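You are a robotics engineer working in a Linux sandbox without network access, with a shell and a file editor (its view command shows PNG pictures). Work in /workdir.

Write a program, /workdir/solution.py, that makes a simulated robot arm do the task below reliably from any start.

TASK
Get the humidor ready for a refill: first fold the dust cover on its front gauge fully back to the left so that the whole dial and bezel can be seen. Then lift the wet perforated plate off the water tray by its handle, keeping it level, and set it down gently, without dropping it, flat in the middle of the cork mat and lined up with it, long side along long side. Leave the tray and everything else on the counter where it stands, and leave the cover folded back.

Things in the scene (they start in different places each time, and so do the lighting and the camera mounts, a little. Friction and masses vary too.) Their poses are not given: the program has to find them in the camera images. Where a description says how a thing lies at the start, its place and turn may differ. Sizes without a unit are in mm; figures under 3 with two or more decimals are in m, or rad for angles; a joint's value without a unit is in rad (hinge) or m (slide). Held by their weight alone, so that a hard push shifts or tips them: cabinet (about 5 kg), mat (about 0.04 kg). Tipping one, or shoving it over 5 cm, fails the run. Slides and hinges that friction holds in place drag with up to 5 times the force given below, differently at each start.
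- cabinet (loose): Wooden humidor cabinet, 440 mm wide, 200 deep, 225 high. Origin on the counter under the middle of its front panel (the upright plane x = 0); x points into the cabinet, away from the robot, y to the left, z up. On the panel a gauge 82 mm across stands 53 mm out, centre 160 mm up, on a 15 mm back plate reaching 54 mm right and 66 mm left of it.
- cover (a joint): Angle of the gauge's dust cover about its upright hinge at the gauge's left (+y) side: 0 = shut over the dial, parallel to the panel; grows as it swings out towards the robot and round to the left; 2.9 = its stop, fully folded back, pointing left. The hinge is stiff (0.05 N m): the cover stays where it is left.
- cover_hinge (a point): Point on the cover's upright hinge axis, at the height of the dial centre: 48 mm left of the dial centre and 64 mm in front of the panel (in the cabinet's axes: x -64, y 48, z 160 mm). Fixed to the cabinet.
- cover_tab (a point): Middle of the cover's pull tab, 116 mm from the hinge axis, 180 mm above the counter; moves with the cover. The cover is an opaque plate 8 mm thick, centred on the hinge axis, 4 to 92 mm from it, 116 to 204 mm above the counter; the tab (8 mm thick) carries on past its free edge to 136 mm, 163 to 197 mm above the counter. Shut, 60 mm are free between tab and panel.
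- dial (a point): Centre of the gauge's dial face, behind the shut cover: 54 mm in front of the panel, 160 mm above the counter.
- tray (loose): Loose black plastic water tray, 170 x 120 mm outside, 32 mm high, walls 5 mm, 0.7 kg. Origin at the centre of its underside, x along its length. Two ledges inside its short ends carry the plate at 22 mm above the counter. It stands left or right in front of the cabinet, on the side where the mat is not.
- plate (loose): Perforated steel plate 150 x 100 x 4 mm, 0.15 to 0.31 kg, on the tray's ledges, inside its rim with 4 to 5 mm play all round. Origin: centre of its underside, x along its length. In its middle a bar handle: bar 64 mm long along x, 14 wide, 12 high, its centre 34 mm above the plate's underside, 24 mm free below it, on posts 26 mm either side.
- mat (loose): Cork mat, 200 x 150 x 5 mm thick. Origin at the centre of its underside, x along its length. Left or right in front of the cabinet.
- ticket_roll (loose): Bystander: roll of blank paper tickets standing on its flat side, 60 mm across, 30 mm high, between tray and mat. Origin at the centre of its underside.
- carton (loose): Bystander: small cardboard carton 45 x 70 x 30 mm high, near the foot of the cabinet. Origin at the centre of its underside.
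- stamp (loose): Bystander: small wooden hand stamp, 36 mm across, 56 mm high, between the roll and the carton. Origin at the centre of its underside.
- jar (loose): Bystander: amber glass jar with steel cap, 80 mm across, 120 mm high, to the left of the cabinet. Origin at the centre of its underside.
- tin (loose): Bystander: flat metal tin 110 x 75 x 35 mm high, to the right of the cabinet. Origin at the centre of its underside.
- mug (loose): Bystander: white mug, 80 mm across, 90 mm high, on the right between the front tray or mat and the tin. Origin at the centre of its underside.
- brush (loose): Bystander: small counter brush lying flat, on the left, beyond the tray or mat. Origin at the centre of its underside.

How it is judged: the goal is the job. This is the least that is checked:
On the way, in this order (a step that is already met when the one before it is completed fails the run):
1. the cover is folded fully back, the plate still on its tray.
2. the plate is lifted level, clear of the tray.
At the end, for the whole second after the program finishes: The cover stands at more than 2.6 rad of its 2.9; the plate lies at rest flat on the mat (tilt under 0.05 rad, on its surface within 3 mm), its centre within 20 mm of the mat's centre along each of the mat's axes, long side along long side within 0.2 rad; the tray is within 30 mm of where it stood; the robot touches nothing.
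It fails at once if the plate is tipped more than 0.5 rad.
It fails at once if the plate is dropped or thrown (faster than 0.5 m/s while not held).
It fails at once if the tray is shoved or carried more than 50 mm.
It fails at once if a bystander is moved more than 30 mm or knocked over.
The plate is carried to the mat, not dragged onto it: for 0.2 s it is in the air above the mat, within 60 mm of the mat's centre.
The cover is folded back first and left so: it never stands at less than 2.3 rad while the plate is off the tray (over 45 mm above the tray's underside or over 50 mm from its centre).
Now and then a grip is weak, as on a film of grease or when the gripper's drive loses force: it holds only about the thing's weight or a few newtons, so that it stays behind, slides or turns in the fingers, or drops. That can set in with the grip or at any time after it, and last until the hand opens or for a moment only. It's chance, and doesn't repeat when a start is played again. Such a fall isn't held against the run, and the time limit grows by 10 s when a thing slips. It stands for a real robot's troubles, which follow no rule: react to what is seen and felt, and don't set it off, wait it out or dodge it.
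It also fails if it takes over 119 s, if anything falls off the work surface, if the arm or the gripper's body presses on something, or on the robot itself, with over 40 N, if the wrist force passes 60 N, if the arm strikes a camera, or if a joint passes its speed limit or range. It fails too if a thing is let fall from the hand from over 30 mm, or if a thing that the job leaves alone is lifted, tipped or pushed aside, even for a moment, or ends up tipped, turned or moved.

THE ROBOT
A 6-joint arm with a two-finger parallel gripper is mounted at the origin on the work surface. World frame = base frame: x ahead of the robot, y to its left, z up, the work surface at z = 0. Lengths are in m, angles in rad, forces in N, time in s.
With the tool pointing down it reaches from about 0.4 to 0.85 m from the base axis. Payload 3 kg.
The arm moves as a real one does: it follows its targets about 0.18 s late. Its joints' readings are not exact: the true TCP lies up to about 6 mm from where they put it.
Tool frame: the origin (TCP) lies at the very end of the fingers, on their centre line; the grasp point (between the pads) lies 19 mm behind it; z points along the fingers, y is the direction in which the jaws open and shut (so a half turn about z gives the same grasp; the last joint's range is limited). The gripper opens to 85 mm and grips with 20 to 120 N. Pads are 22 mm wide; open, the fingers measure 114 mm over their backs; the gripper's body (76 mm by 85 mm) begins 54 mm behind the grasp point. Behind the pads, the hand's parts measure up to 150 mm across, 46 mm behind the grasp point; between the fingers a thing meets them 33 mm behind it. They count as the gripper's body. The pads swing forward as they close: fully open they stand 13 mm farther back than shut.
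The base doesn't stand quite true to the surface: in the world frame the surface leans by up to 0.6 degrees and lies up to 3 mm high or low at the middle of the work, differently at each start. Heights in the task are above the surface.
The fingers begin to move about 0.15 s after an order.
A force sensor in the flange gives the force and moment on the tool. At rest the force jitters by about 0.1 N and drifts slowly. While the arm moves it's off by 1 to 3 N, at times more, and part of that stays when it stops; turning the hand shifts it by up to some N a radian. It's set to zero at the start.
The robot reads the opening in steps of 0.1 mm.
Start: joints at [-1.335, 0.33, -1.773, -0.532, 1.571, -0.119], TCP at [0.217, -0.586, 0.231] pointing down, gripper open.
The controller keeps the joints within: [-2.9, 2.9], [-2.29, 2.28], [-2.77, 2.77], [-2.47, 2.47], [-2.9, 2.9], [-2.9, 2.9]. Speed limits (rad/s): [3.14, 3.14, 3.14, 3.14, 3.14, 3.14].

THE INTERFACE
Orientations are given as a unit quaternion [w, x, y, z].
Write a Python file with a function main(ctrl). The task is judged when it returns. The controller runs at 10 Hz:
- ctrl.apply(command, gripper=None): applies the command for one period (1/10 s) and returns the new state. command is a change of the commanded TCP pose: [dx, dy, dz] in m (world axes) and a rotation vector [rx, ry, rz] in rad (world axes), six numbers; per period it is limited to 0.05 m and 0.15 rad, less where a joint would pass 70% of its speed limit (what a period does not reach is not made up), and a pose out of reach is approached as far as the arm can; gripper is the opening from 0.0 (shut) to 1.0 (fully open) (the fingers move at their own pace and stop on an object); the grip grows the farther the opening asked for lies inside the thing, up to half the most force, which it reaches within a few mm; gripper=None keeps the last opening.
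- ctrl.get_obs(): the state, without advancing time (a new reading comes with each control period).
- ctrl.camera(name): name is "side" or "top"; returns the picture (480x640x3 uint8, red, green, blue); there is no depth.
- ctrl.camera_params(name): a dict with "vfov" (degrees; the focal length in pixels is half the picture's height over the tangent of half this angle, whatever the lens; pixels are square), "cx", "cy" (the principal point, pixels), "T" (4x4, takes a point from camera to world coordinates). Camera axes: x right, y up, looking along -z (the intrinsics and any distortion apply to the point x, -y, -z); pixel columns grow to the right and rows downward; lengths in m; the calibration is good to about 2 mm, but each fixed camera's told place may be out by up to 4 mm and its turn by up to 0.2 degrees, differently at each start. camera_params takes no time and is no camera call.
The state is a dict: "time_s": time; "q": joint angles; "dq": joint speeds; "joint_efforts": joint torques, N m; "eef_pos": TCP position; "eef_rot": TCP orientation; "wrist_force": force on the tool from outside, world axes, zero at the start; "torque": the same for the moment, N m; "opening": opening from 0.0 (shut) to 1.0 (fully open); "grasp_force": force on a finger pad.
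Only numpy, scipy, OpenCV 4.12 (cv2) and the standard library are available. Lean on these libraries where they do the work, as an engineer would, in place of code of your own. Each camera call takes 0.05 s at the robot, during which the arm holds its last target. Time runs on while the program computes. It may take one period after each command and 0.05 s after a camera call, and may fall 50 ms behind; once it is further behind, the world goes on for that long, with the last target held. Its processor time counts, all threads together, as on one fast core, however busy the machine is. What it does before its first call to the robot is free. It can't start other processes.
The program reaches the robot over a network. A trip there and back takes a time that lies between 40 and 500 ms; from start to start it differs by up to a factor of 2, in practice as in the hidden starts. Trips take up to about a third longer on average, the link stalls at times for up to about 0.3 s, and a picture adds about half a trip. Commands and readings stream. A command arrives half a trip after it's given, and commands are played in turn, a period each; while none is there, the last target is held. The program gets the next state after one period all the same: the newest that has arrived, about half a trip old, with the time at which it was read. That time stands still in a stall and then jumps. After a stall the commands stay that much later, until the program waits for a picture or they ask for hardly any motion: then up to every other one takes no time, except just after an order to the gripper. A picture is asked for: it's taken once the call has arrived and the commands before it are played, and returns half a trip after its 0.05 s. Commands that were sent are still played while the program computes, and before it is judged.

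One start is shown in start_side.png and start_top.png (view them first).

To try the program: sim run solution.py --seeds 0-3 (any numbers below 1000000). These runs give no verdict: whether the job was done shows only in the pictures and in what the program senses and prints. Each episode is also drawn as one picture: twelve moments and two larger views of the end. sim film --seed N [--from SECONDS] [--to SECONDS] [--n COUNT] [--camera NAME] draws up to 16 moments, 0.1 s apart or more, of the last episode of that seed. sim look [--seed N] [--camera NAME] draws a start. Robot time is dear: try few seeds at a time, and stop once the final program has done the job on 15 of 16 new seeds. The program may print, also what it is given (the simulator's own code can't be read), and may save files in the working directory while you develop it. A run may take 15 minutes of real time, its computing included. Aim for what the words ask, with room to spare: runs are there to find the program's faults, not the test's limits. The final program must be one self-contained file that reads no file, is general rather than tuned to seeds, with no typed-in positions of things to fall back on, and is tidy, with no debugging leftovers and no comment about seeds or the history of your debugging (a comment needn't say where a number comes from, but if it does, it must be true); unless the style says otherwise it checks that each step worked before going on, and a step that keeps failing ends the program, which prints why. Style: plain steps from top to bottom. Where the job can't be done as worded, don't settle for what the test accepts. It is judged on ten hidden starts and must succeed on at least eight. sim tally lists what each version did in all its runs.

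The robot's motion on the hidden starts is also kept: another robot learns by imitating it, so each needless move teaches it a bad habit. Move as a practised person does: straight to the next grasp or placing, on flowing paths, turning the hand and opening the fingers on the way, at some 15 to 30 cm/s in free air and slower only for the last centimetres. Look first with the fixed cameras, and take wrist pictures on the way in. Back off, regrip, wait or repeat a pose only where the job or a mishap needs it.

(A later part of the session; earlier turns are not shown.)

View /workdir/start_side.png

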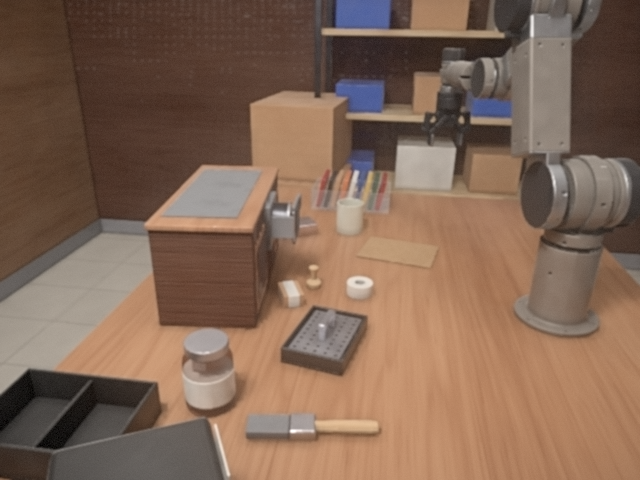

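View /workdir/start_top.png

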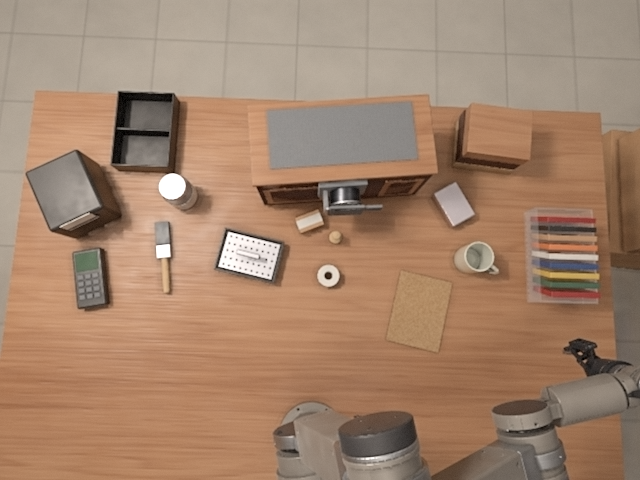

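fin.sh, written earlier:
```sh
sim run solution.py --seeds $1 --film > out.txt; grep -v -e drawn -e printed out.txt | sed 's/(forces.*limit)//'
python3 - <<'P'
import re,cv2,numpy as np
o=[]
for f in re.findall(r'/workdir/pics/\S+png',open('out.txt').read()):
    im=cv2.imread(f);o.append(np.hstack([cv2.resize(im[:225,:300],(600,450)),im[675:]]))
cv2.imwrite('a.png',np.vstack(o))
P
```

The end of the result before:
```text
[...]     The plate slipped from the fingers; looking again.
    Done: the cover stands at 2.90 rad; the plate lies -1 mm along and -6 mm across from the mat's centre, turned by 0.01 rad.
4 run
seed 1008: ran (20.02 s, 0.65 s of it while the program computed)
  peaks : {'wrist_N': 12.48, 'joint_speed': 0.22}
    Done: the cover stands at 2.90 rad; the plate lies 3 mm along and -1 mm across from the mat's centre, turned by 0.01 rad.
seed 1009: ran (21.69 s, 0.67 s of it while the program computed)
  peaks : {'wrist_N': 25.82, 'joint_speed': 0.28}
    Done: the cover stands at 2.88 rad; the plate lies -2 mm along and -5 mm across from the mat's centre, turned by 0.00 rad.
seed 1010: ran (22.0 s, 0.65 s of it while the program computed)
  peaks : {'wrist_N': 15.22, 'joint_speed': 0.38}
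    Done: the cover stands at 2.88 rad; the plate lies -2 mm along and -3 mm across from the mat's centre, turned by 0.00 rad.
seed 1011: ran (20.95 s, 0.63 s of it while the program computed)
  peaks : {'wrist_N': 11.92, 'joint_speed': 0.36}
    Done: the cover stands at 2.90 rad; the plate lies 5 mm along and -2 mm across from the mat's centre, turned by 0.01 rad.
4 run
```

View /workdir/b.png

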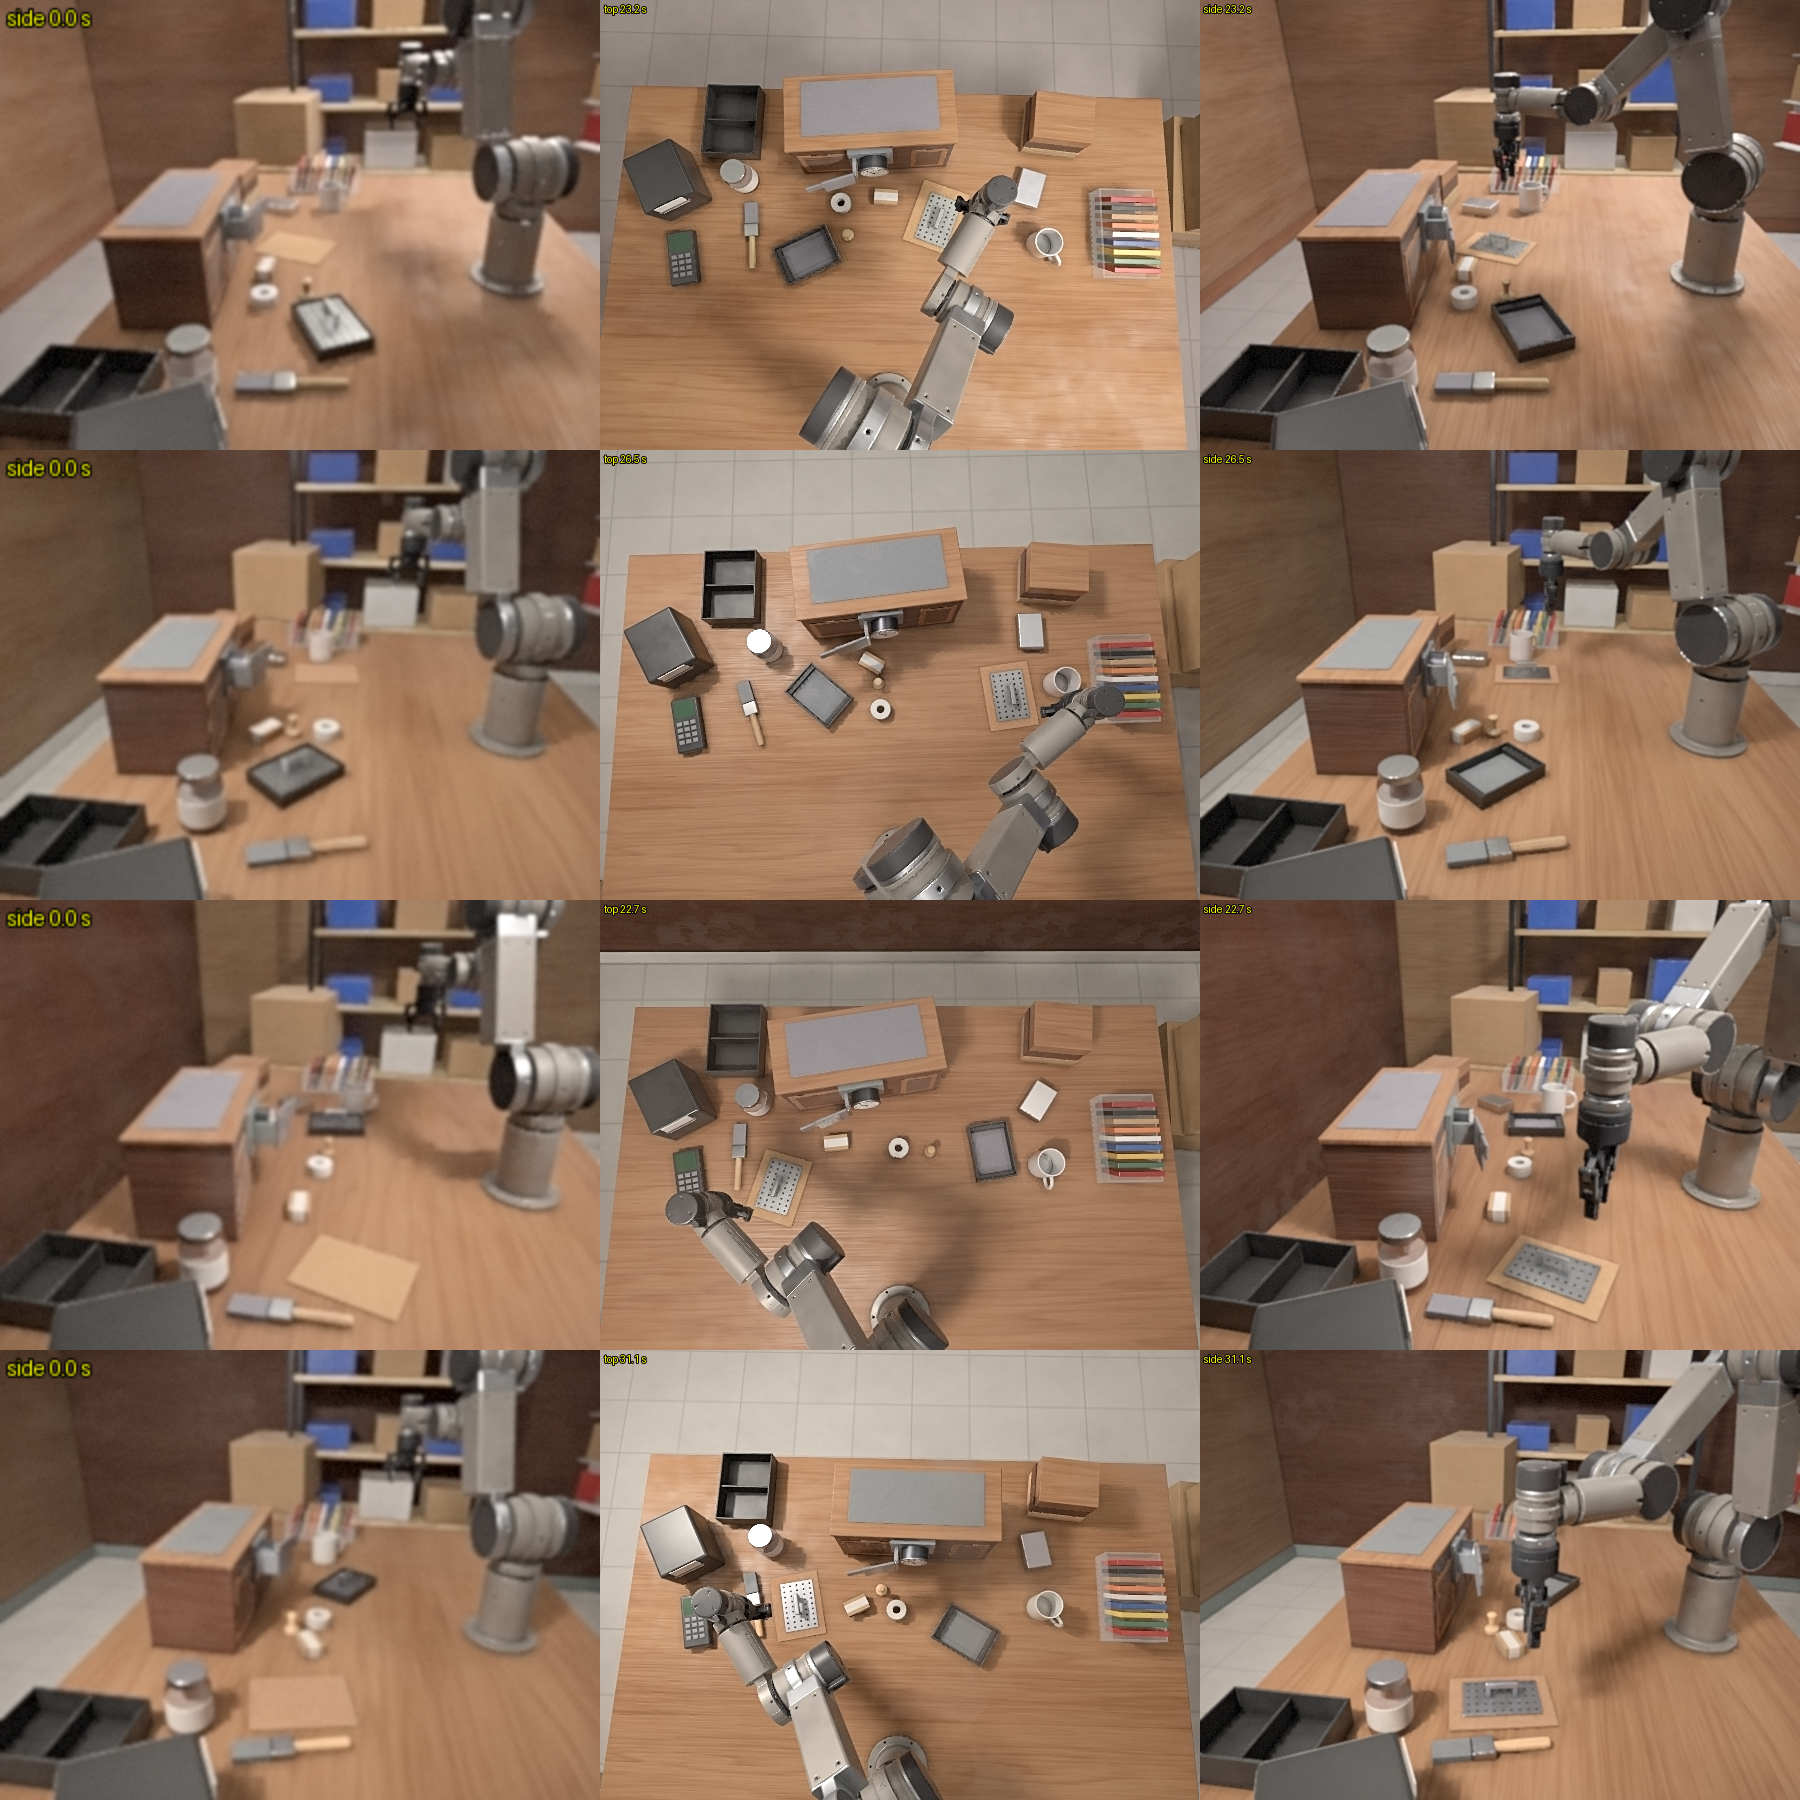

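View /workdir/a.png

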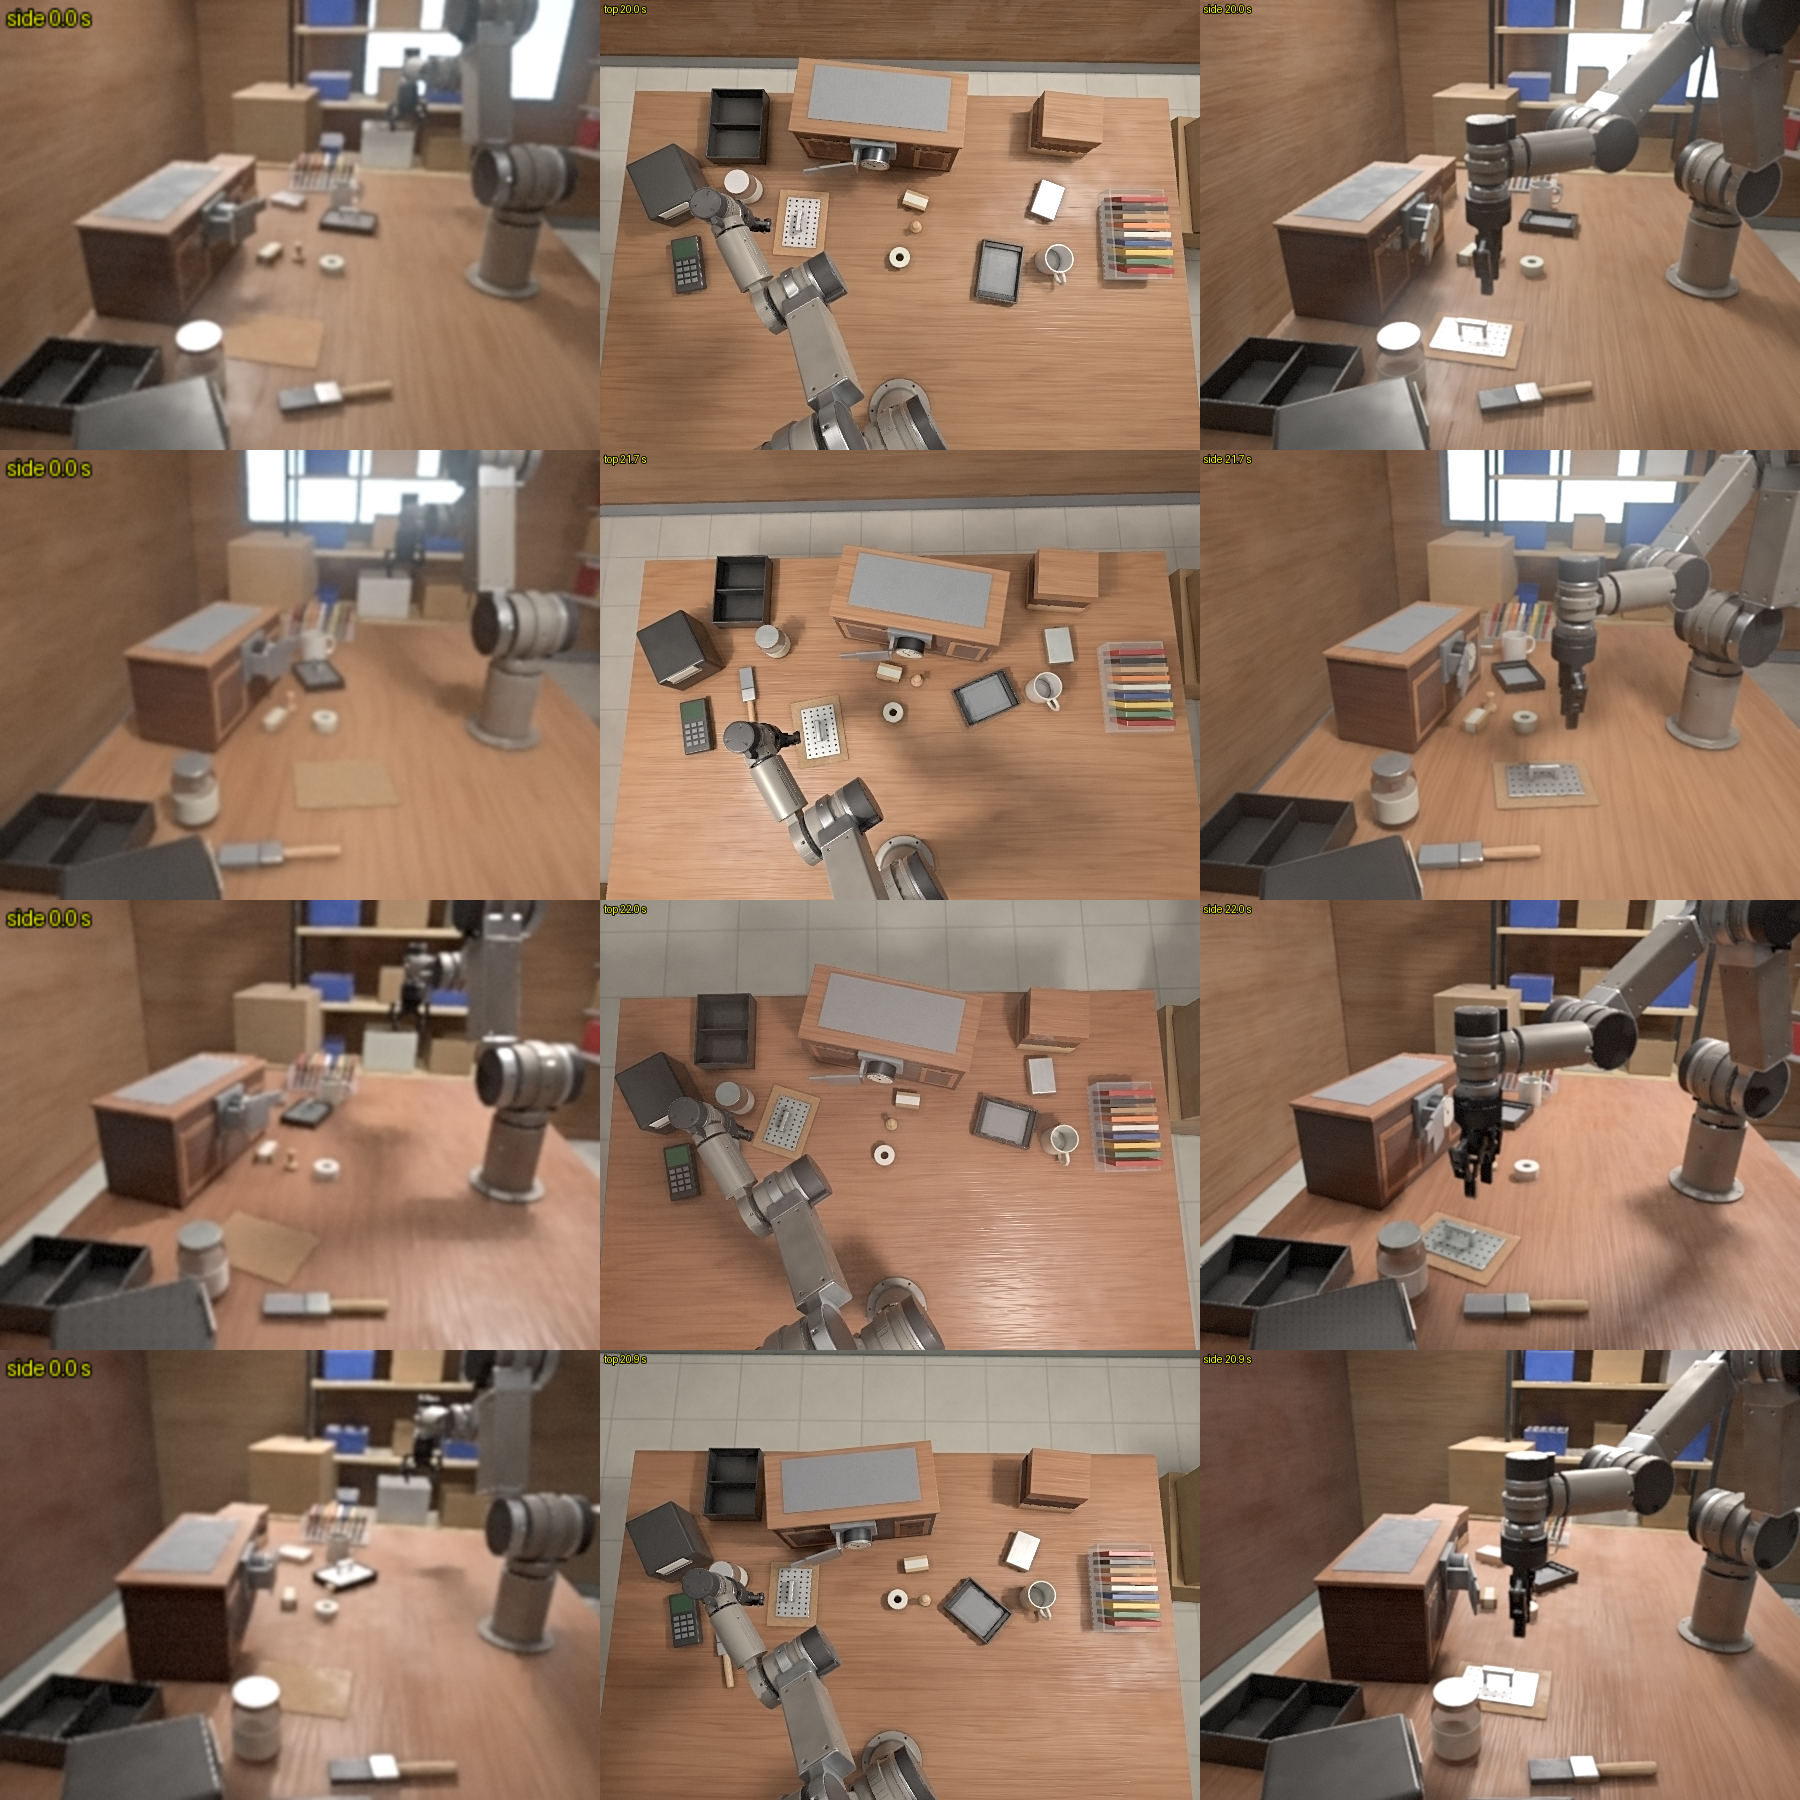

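```bash
cd /workdir; sh fin.sh 1012-1015; f=$(sim film --seed 1007 --from 10 --to 25 --n 16 --camera side | grep -o '/workdir/\S*png'); cp $f b.png; sim film --seed 1007 --n 2 --camera top
```

View /workdir/a.png

View /workdir/b.png

```text
seed 1012: ran (31.39 s, 2.0 s of it while the program computed)
  peaks : {'wrist_N': 17.46, 'joint_speed': 0.38}
    The plate slipped from the fingers; looking again.
    Done: the cover stands at 2.90 rad; the plate lies 6 mm along and -4 mm across from the mat's centre, turned by 0.00 rad.
seed 1013: ran (25.77 s, 0.59 s of it while the program computed)
  peaks : {'wrist_N': 21.38, 'joint_speed': 0.51}
    Done: the cover stands at 2.90 rad; the plate lies -7 mm along and -1 mm across from the mat's centre, turned by 0.01 rad.
seed 1014: ran (25.23 s, 0.59 s of it while the program computed)
  peaks : {'wrist_N': 18.73, 'joint_speed': 0.21}
    Done: the cover stands at 2.90 rad; the plate lies 2 mm along and -6 mm across from the mat's centre, turned by 0.01 rad.
seed 1015: ran (23.05 s, 0.62 s of it while the program computed)
  peaks : {'wrist_N': 16.45, 'joint_speed': 0.23}
    Done: the cover stands at 2.88 rad; the plate lies 4 mm along and 3 mm across from the mat's centre, turned by 0.00 rad.
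4 run
picture: /workdir/pics/part_1_1007.png
```

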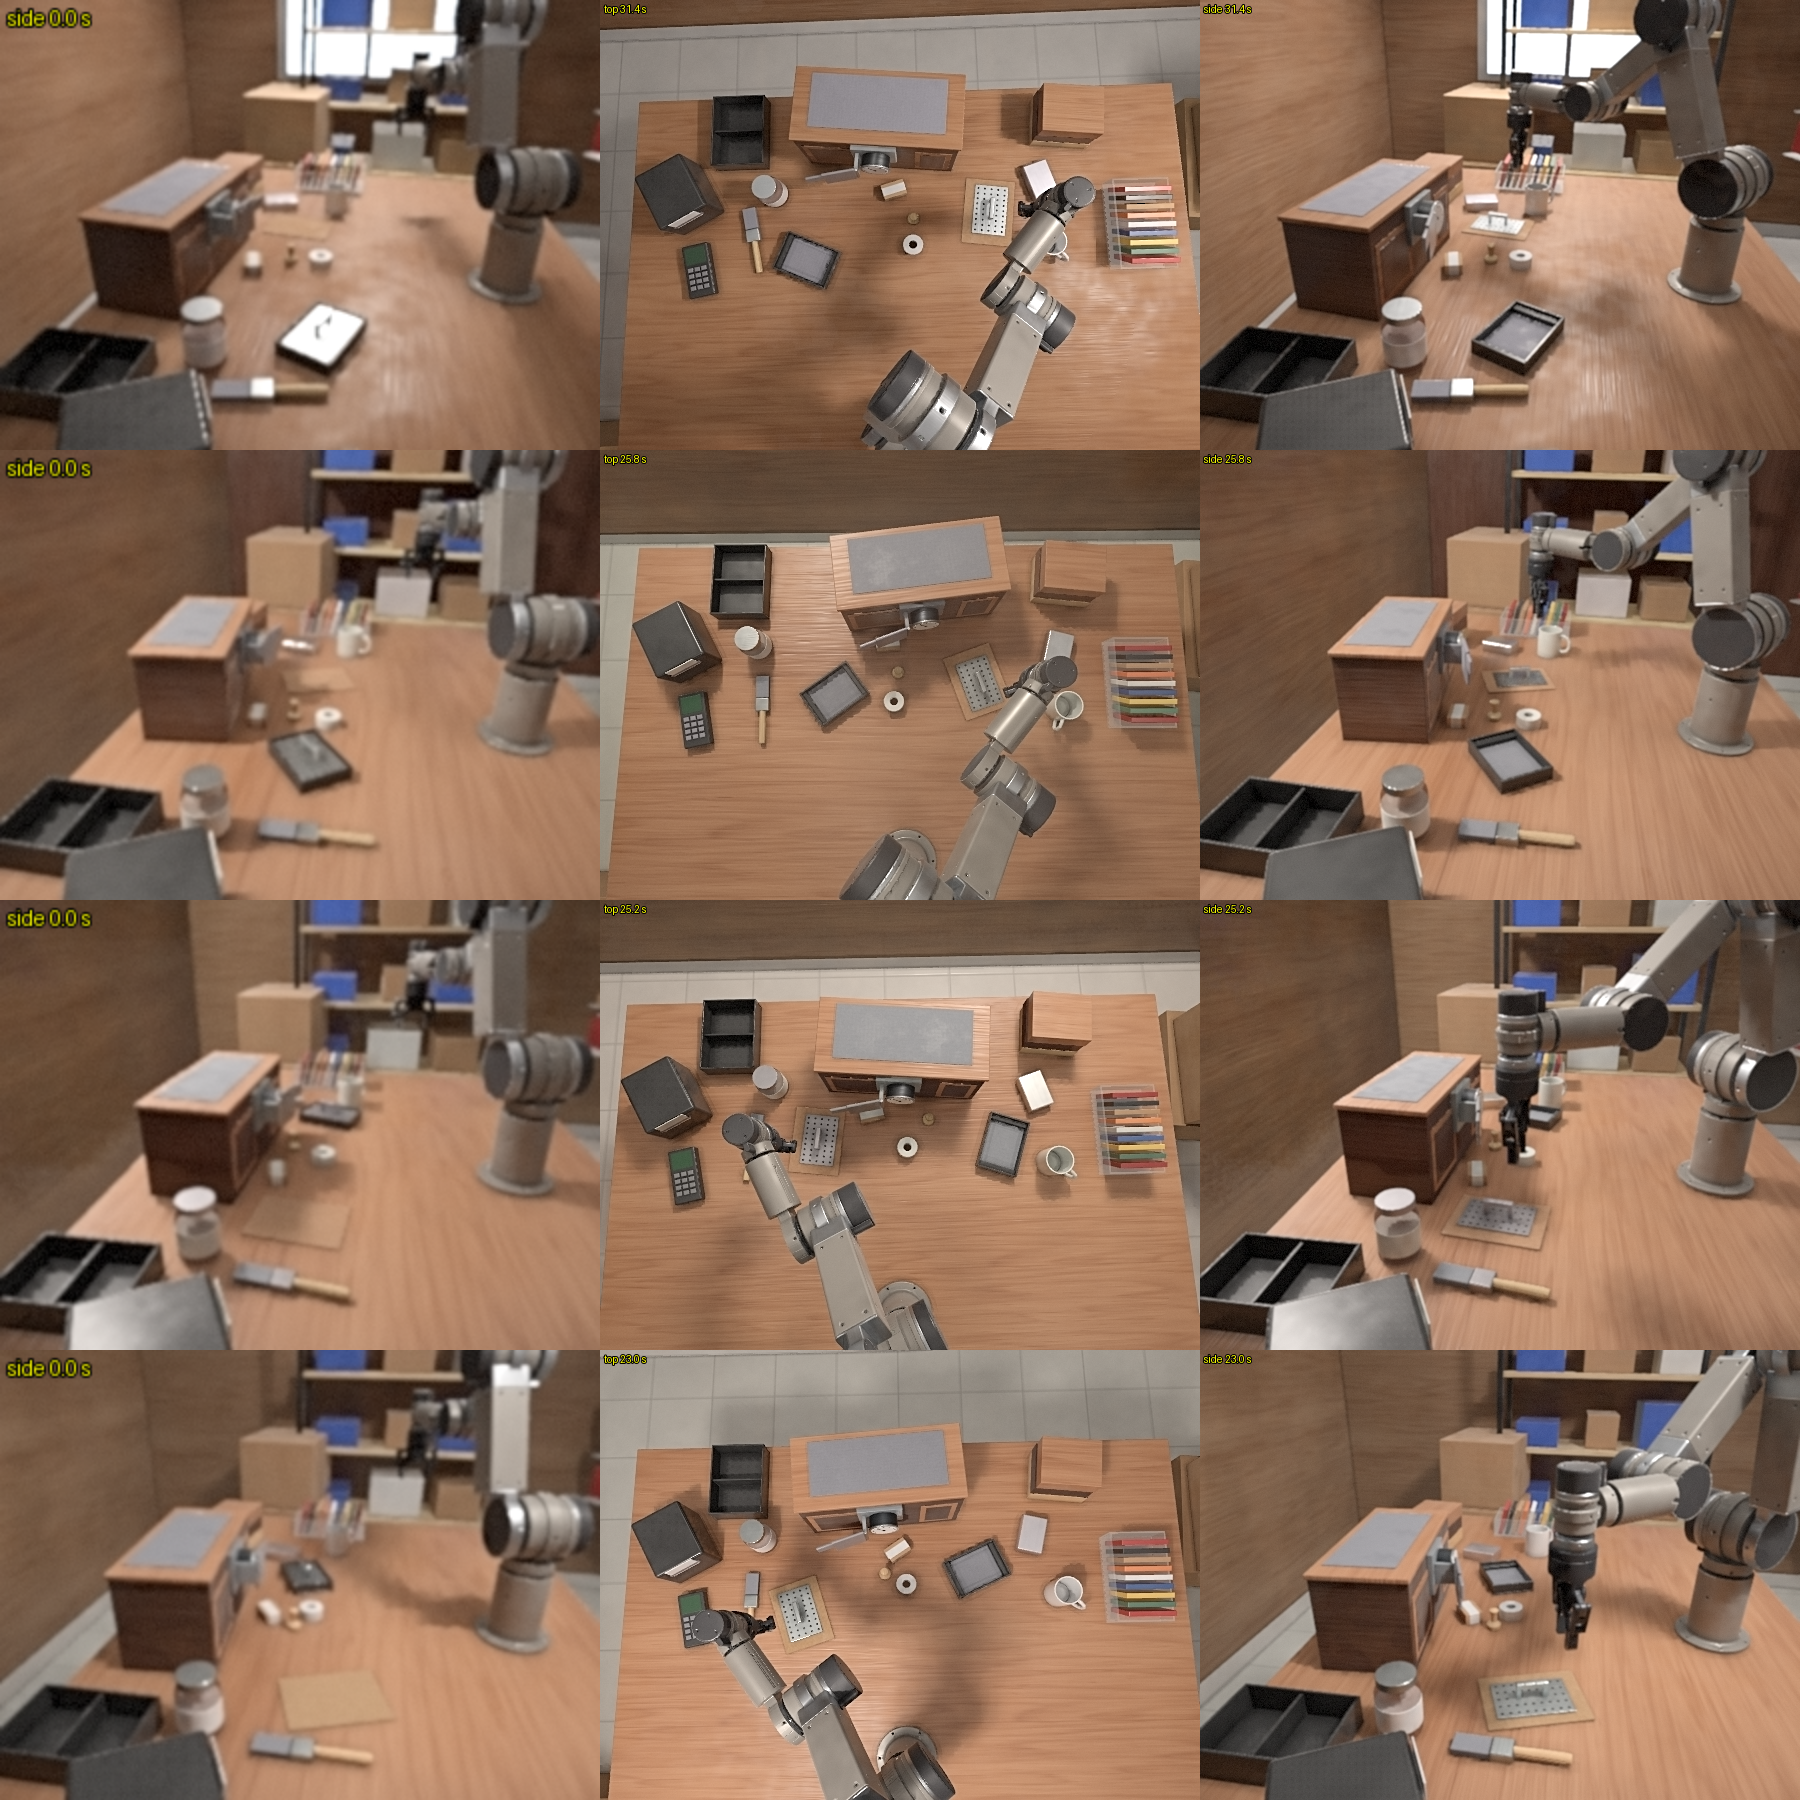

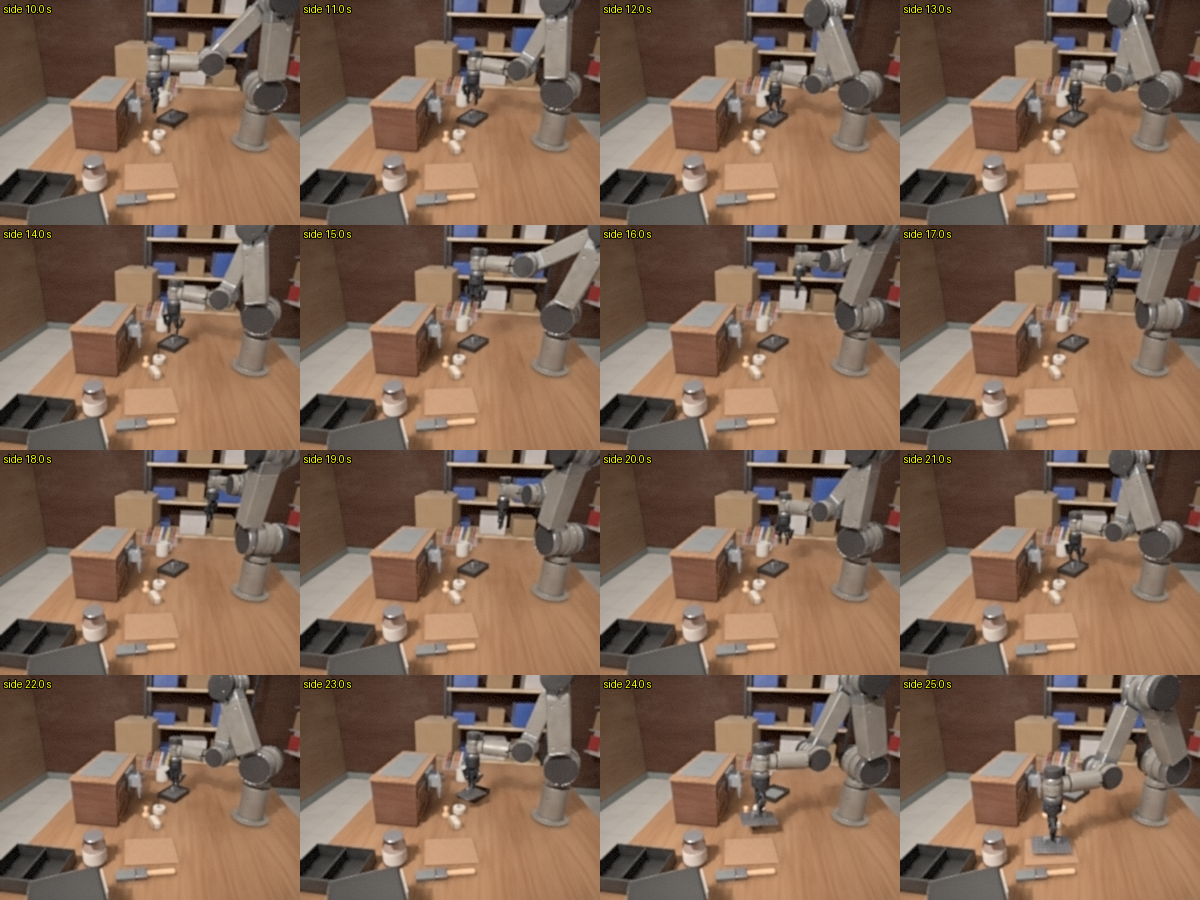

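```bash
cd /workdir; python3 - <<'E'
import subprocess,re,cv2,numpy as np
o=[]
for s in range(1000,1016):
    f=re.search(r'/workdir/\S+png',subprocess.run(f'sim film --seed {s} --n 2 --camera top',shell=True,capture_output=True,text=True).stdout)[0]
    im=cv2.imread(f);h,w=im.shape[:2];W=h*4//3
    a,b=[cv2.GaussianBlur(cv2.resize(x,(640,480)),(0,0),.8).astype('f4') for x in(im[:,:W],im[:,W:2*W])]
    o.append(np.clip(128+1.5*(b-a*np.median(b/(a+1))),0,255).astype('u1')[60:360,100:560])
print(im.shape);cv2.imwrite('a.png',np.vstack([np.hstack(o[i:i+4]) for i in range(0,16,4)]))
E
cp $(sim film --seed 1012 --from 11 --to 22 --n 12 --camera side | grep -o '/workdir/\S*png') b.png; sim tally solution.py; sed -n '/^# -* steps/,$p' solution.py; awk 'length>120' solution.py
```

View /workdir/a.png

View /workdir/b.png

```text
(450, 1200, 3)
version 1, grab.py: 1 runs, on seeds 0; peak wrist force 0 N, highest fall 0 mm, largest shift of a thing to be left alone 0 mm
version 2, grab.py: 11 runs, on seeds 1-11; peak wrist force 0 N, highest fall 0 mm, largest shift of a thing to be left alone 0 mm
version 3, exp1.py: 1 runs, on seeds 3; peak wrist force 60 N, highest fall 0 mm, largest shift of a thing to be left alone 0 mm
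version 4, exp1.py: 1 runs, on seeds 3; peak wrist force 22 N, highest fall 0 mm, largest shift of a thing to be left alone 0 mm
version 5, exp2.py: 1 runs, on seeds 3; peak wrist force 24 N, highest fall 0 mm, largest shift of a thing to be left alone 0 mm
version 6, exp2.py: 1 runs, on seeds 4; peak wrist force 41 N, highest fall 0 mm, largest shift of a thing to be left alone 0 mm
version 7, dev.py: 4 runs, on seeds 0-3; peak wrist force 26 N, highest fall 0 mm, largest shift of a thing to be left alone 2 mm
version 8, dev.py: 4 runs, on seeds 4-7; peak wrist force 26 N, highest fall 0 mm, largest shift of a thing to be left alone 1 mm
version 9, dev.py: 1 runs, on seeds 3; peak wrist force 13 N, highest fall 0 mm, largest shift of a thing to be left alone 0 mm
version 10, dev.py: 1 runs, on seeds 7; peak wrist force 23 N, highest fall 0 mm, largest shift of a thing to be left alone 0 mm
version 11, solution.py as it stands: 16 runs, on seeds 1000-1015; peak wrist force 26 N, highest fall 0 mm, largest shift of a thing to be left alone 10 mm
# ---------------------------------------------------------------- steps

def look_again(arm):
    """After a mishap: swing the arm up and out of the camera's sight, and take a new picture."""
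    here = arm.target
    azimuth, radius = np.arctan2(here[1], here[0]), np.hypot(*here[:2])
    aside = np.copysign(1.15, azimuth)
    way = [(hand(here[:2], CABINET_TOP + 0.03, here[3], here[6]), SWEEP)]
    for part in np.linspace(0.1, 1, 10):
        xy = turn(azimuth + part * (aside - azimuth)) @ (radius + part * (0.45 - radius), 0)
        way.append((hand(xy, CABINET_TOP + 0.03, here[3] + part * (aside / 2 - here[3]), here[6]), FAST))
    arm.follow(way)
    return View(arm.ctrl)


def fold_cover(arm, cabinet, angle):
    """Dip the shut fingers behind the tab and sweep the cover round; True if its stop was felt."""
    first, last = max(angle - 0.3, -0.235), COVER_STOP - 0.165
    parts = np.linspace(0, 1, 30)
    arc = [hand(to_world(cabinet, on_cover(first + part * (last - first), PUSH_RADIUS)), PUSH_HEIGHT,
                cabinet[2] + part * (np.pi - COVER_STOP), 0) for part in parts]
    above = hand(arc[0][:2], CABINET_TOP + 0.035, arc[0][3], 0)
    speeds = np.interp(parts, (0, 0.15, 0.85, 1), (SLOW, SWEEP, SWEEP, SLOW / 2))
    untouched = arm.state["torque"]
    for pose in arm.flow([(above, FAST), (arc[0], 0.16), *zip(arc[1:], speeds[1:])]):
        arm.step(pose)
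        if arm.position[2] > CABINET_TOP:
            untouched = arm.state["torque"]

    # The wrist moment is far steadier than the force. The hinge's drag alone gives up to about 0.6 N m.
    onwards = np.append(turn(arm.target[3])[:, 0], 0)
    start = arm.target[:3]

    def at_stop():
        moment = np.subtract(arm.state["torque"], untouched)[:2]
        return np.linalg.norm(arm.position - start) < 0.03 and np.linalg.norm(moment) > 0.9

    felt = arm.feel(onwards, 0.024, 0.0025, at_stop)
    clear = arm.target.copy()
    clear[:3] -= 0.008 * onwards
    arm.step(clear)
    return felt


def choose_grip(cabinet, plate, mat, present_yaw):
    """(width gripped, hand yaw at the plate, hand yaw at the mat), with the least turning.
    The bar is taken by its sides, or by its ends where the hand's knuckles would meet the folded cover."""
    cover = to_world(cabinet, on_cover(COVER_STOP, np.linspace(0, COVER_LENGTH, 30)))

    def clearance(yaw):
        along, across = np.abs(to_local(np.append(plate[:2], yaw), cover)).T
        knuckles = np.hypot(np.maximum(along - 0.015, 0), np.maximum(across - 0.072, 0))
        return min(knuckles.min(), np.hypot(along, across).min() - 0.042)

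    width, offset = BAR_WIDTH, 0
    if clearance(plate[2]) < min(0.008, clearance(plate[2] + np.pi / 2)):
        width, offset = BAR_LENGTH, np.pi / 2
    half_turns = offset + np.pi * np.arange(-2, 3)
    pairs = [(take, put) for take in plate[2] + half_turns for put in mat[2] + half_turns
             if wrist_allows(plate, take) and wrist_allows(mat, put)]
    return width, *min(pairs, key=lambda pair: abs(pair[0] - present_yaw) + 2 * abs(pair[1] - pair[0]))


def spread(width):
    """The opening with which the fingers pass a bar of this width."""
    return min(width + 0.030, MAX_OPENING)


def grip_height(width):
    """Height of the TCP above the plate's top face; the pads stand farther back on a wide grip."""
    return GRIP_ABOVE_PLATE - 0.1 * (width - BAR_WIDTH)


def take_plate(arm, cabinet, plate, width, yaw):
    """Go down over the handle and close on it; True if it is held firmly."""
    normal = attitude(0, plate[4:]).apply((0, 0, 1))
    at_bar = hand(plate[:2], plate[3], yaw, spread(width), plate[4:])
    at_bar[:3] += grip_height(width) * normal
    above = at_bar.copy()
    above[:3] += 0.065 * normal
    arm.follow(travel(cabinet, arm.target, above, 0.04) + [(at_bar, SLOW)])

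    def firm():
        return arm.state["grasp_force"] > 30 and abs(arm.opening - width) < 0.005

    if arm.hold(0, 1.6, until=firm):
        return True
    arm.hold(spread(width), 0.5)
    return arm.hold(0, 1.6, until=firm)


def place_plate(arm, cabinet, mat, width, yaw, doubt):
    """Lift the plate, carry it over the mat and lower it until it is felt to rest there; False if it was lost.
    The last `doubt` of the way down, where the mat may be met, is crept."""
    rest_height = MAT_TOP + PLATE_THICKNESS + grip_height(width)
    unloaded = arm.state["wrist_force"][2]
    grip_forces, hanging = [], []

    def lost():
        return arm.opening < width - 0.006

    def creep_height():
        """Higher once the pads' force has changed, for then the bar may have slid down between them."""
        slid = len(grip_forces) > 3 and np.ptp(grip_forces[3:]) > 4.5
        return rest_height + (LONGEST_SLIDE if slid else doubt)

    raised = arm.target.copy()
    raised[2] = max(CARRY_HEIGHT, raised[2] + 0.04)
    raised[4:6] = 0
    above = hand(mat[:2], CARRY_HEIGHT, yaw, 0)
    near = hand(mat[:2], creep_height(), yaw, 0)
    for pose in arm.flow([(raised, SLOW), *travel(cabinet, raised, above, 0.07), (near, SLOW)]):
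        if pose[2] < arm.target[2]:
            pose[2] = max(pose[2], creep_height())
        arm.step(pose)
        grip_forces.append(arm.state["grasp_force"])
        if lost():
            return False

    def resting():
        force = arm.state["wrist_force"][2]
        if np.abs(arm.state["dq"]).max() < 0.08:  # the force reading is steady only at a creep
            hanging.append(force)
        else:
            hanging.clear()
        return lost() or force > unloaded + 10 or (len(hanging) > 2 and force > np.median(hanging) + 2)

    if not arm.feel(np.array([0, 0, -1.0]), arm.target[2] - rest_height + 0.018, 0.0026, resting) or lost():
        return False
    arm.step(hand(mat[:2], arm.position[2], yaw, spread(width)))
    return True


def let_go(arm, width):
    """Open the fingers and draw the hand up and outwards, so that the camera sees the plate."""
    arm.hold(spread(width), 0.2)
    xy, yaw = arm.target[:2], arm.target[3]
    aside = turn(np.copysign(0.15, xy[1])) @ xy
    arm.follow([(hand(xy, 0.13, yaw, spread(width)), SWEEP), (hand(aside, 0.18, yaw, spread(width)), FAST)])


def do_job(ctrl):
    # 1. Find everything in one picture, while the arm is still out of the way.
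    view = View(ctrl)
    cabinet = find_cabinet(view)
    angle = find_cover(view, cabinet)
    plate = find_plate_on_tray(view)
    tray = plate[:3].copy()
    mat = find_mat(view, tray)
    arm = Arm(ctrl)

    # 2. Fold the cover back against its stop.
    for _ in range(ATTEMPTS):
        if fold_cover(arm, cabinet, angle):
            break
        print("The cover's stop was not felt; looking again.")
        view = look_again(arm)
        cabinet = find_cabinet(view)
        angle = find_cover(view, cabinet)
        if angle > COVER_STOP - 0.05:
            break
    else:
        raise Failure("the cover does not fold back")

    # 3. Move the plate to the mat. If it gets away, find it and take it from where it lies.
    doubt = 0.007
    for _ in range(ATTEMPTS + 1):
        width, take_yaw, put_yaw = choose_grip(cabinet, plate, mat, arm.target[3])
        if not take_plate(arm, cabinet, plate, width, take_yaw):
            print("No firm grip on the handle; looking again.")
        elif not place_plate(arm, cabinet, mat, width, put_yaw, doubt):
            print("The plate slipped from the fingers; looking again.")
        else:
            let_go(arm, width)
            view = View(ctrl)
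            plate = find_plate_on_mat(view, mat)
            if plate is not None and lies_in_place(plate, mat):
                break
            print("The plate is not seen in its place; looking again.")
        arm.hold(spread(width), 0.2)
        view = look_again(arm)
        plate = find_fallen_plate(view, tray)
        if lies_in_place(plate, mat):
            break
        doubt = 0.015
    else:
        raise Failure("the plate could not be brought onto the mat")

    # 4. Check in the last picture that the cover has stayed folded back.
    angle = find_cover(view, cabinet)
    if angle < COVER_STOP - 0.15:
        raise Failure(f"the cover is seen at only {angle:.2f} rad")
    along, across = 1000 * to_local(mat, plate[:2])
    print(f"Done: the cover stands at {angle:.2f} rad; the plate lies {along:.0f} mm along and {across:.0f} mm across "
          f"from the mat's centre, turned by {skew(plate, mat):.2f} rad.")


def main(ctrl):
    try:
        do_job(ctrl)
    except Failure as failure:
        print(f"Stopped: {failure}.")
```

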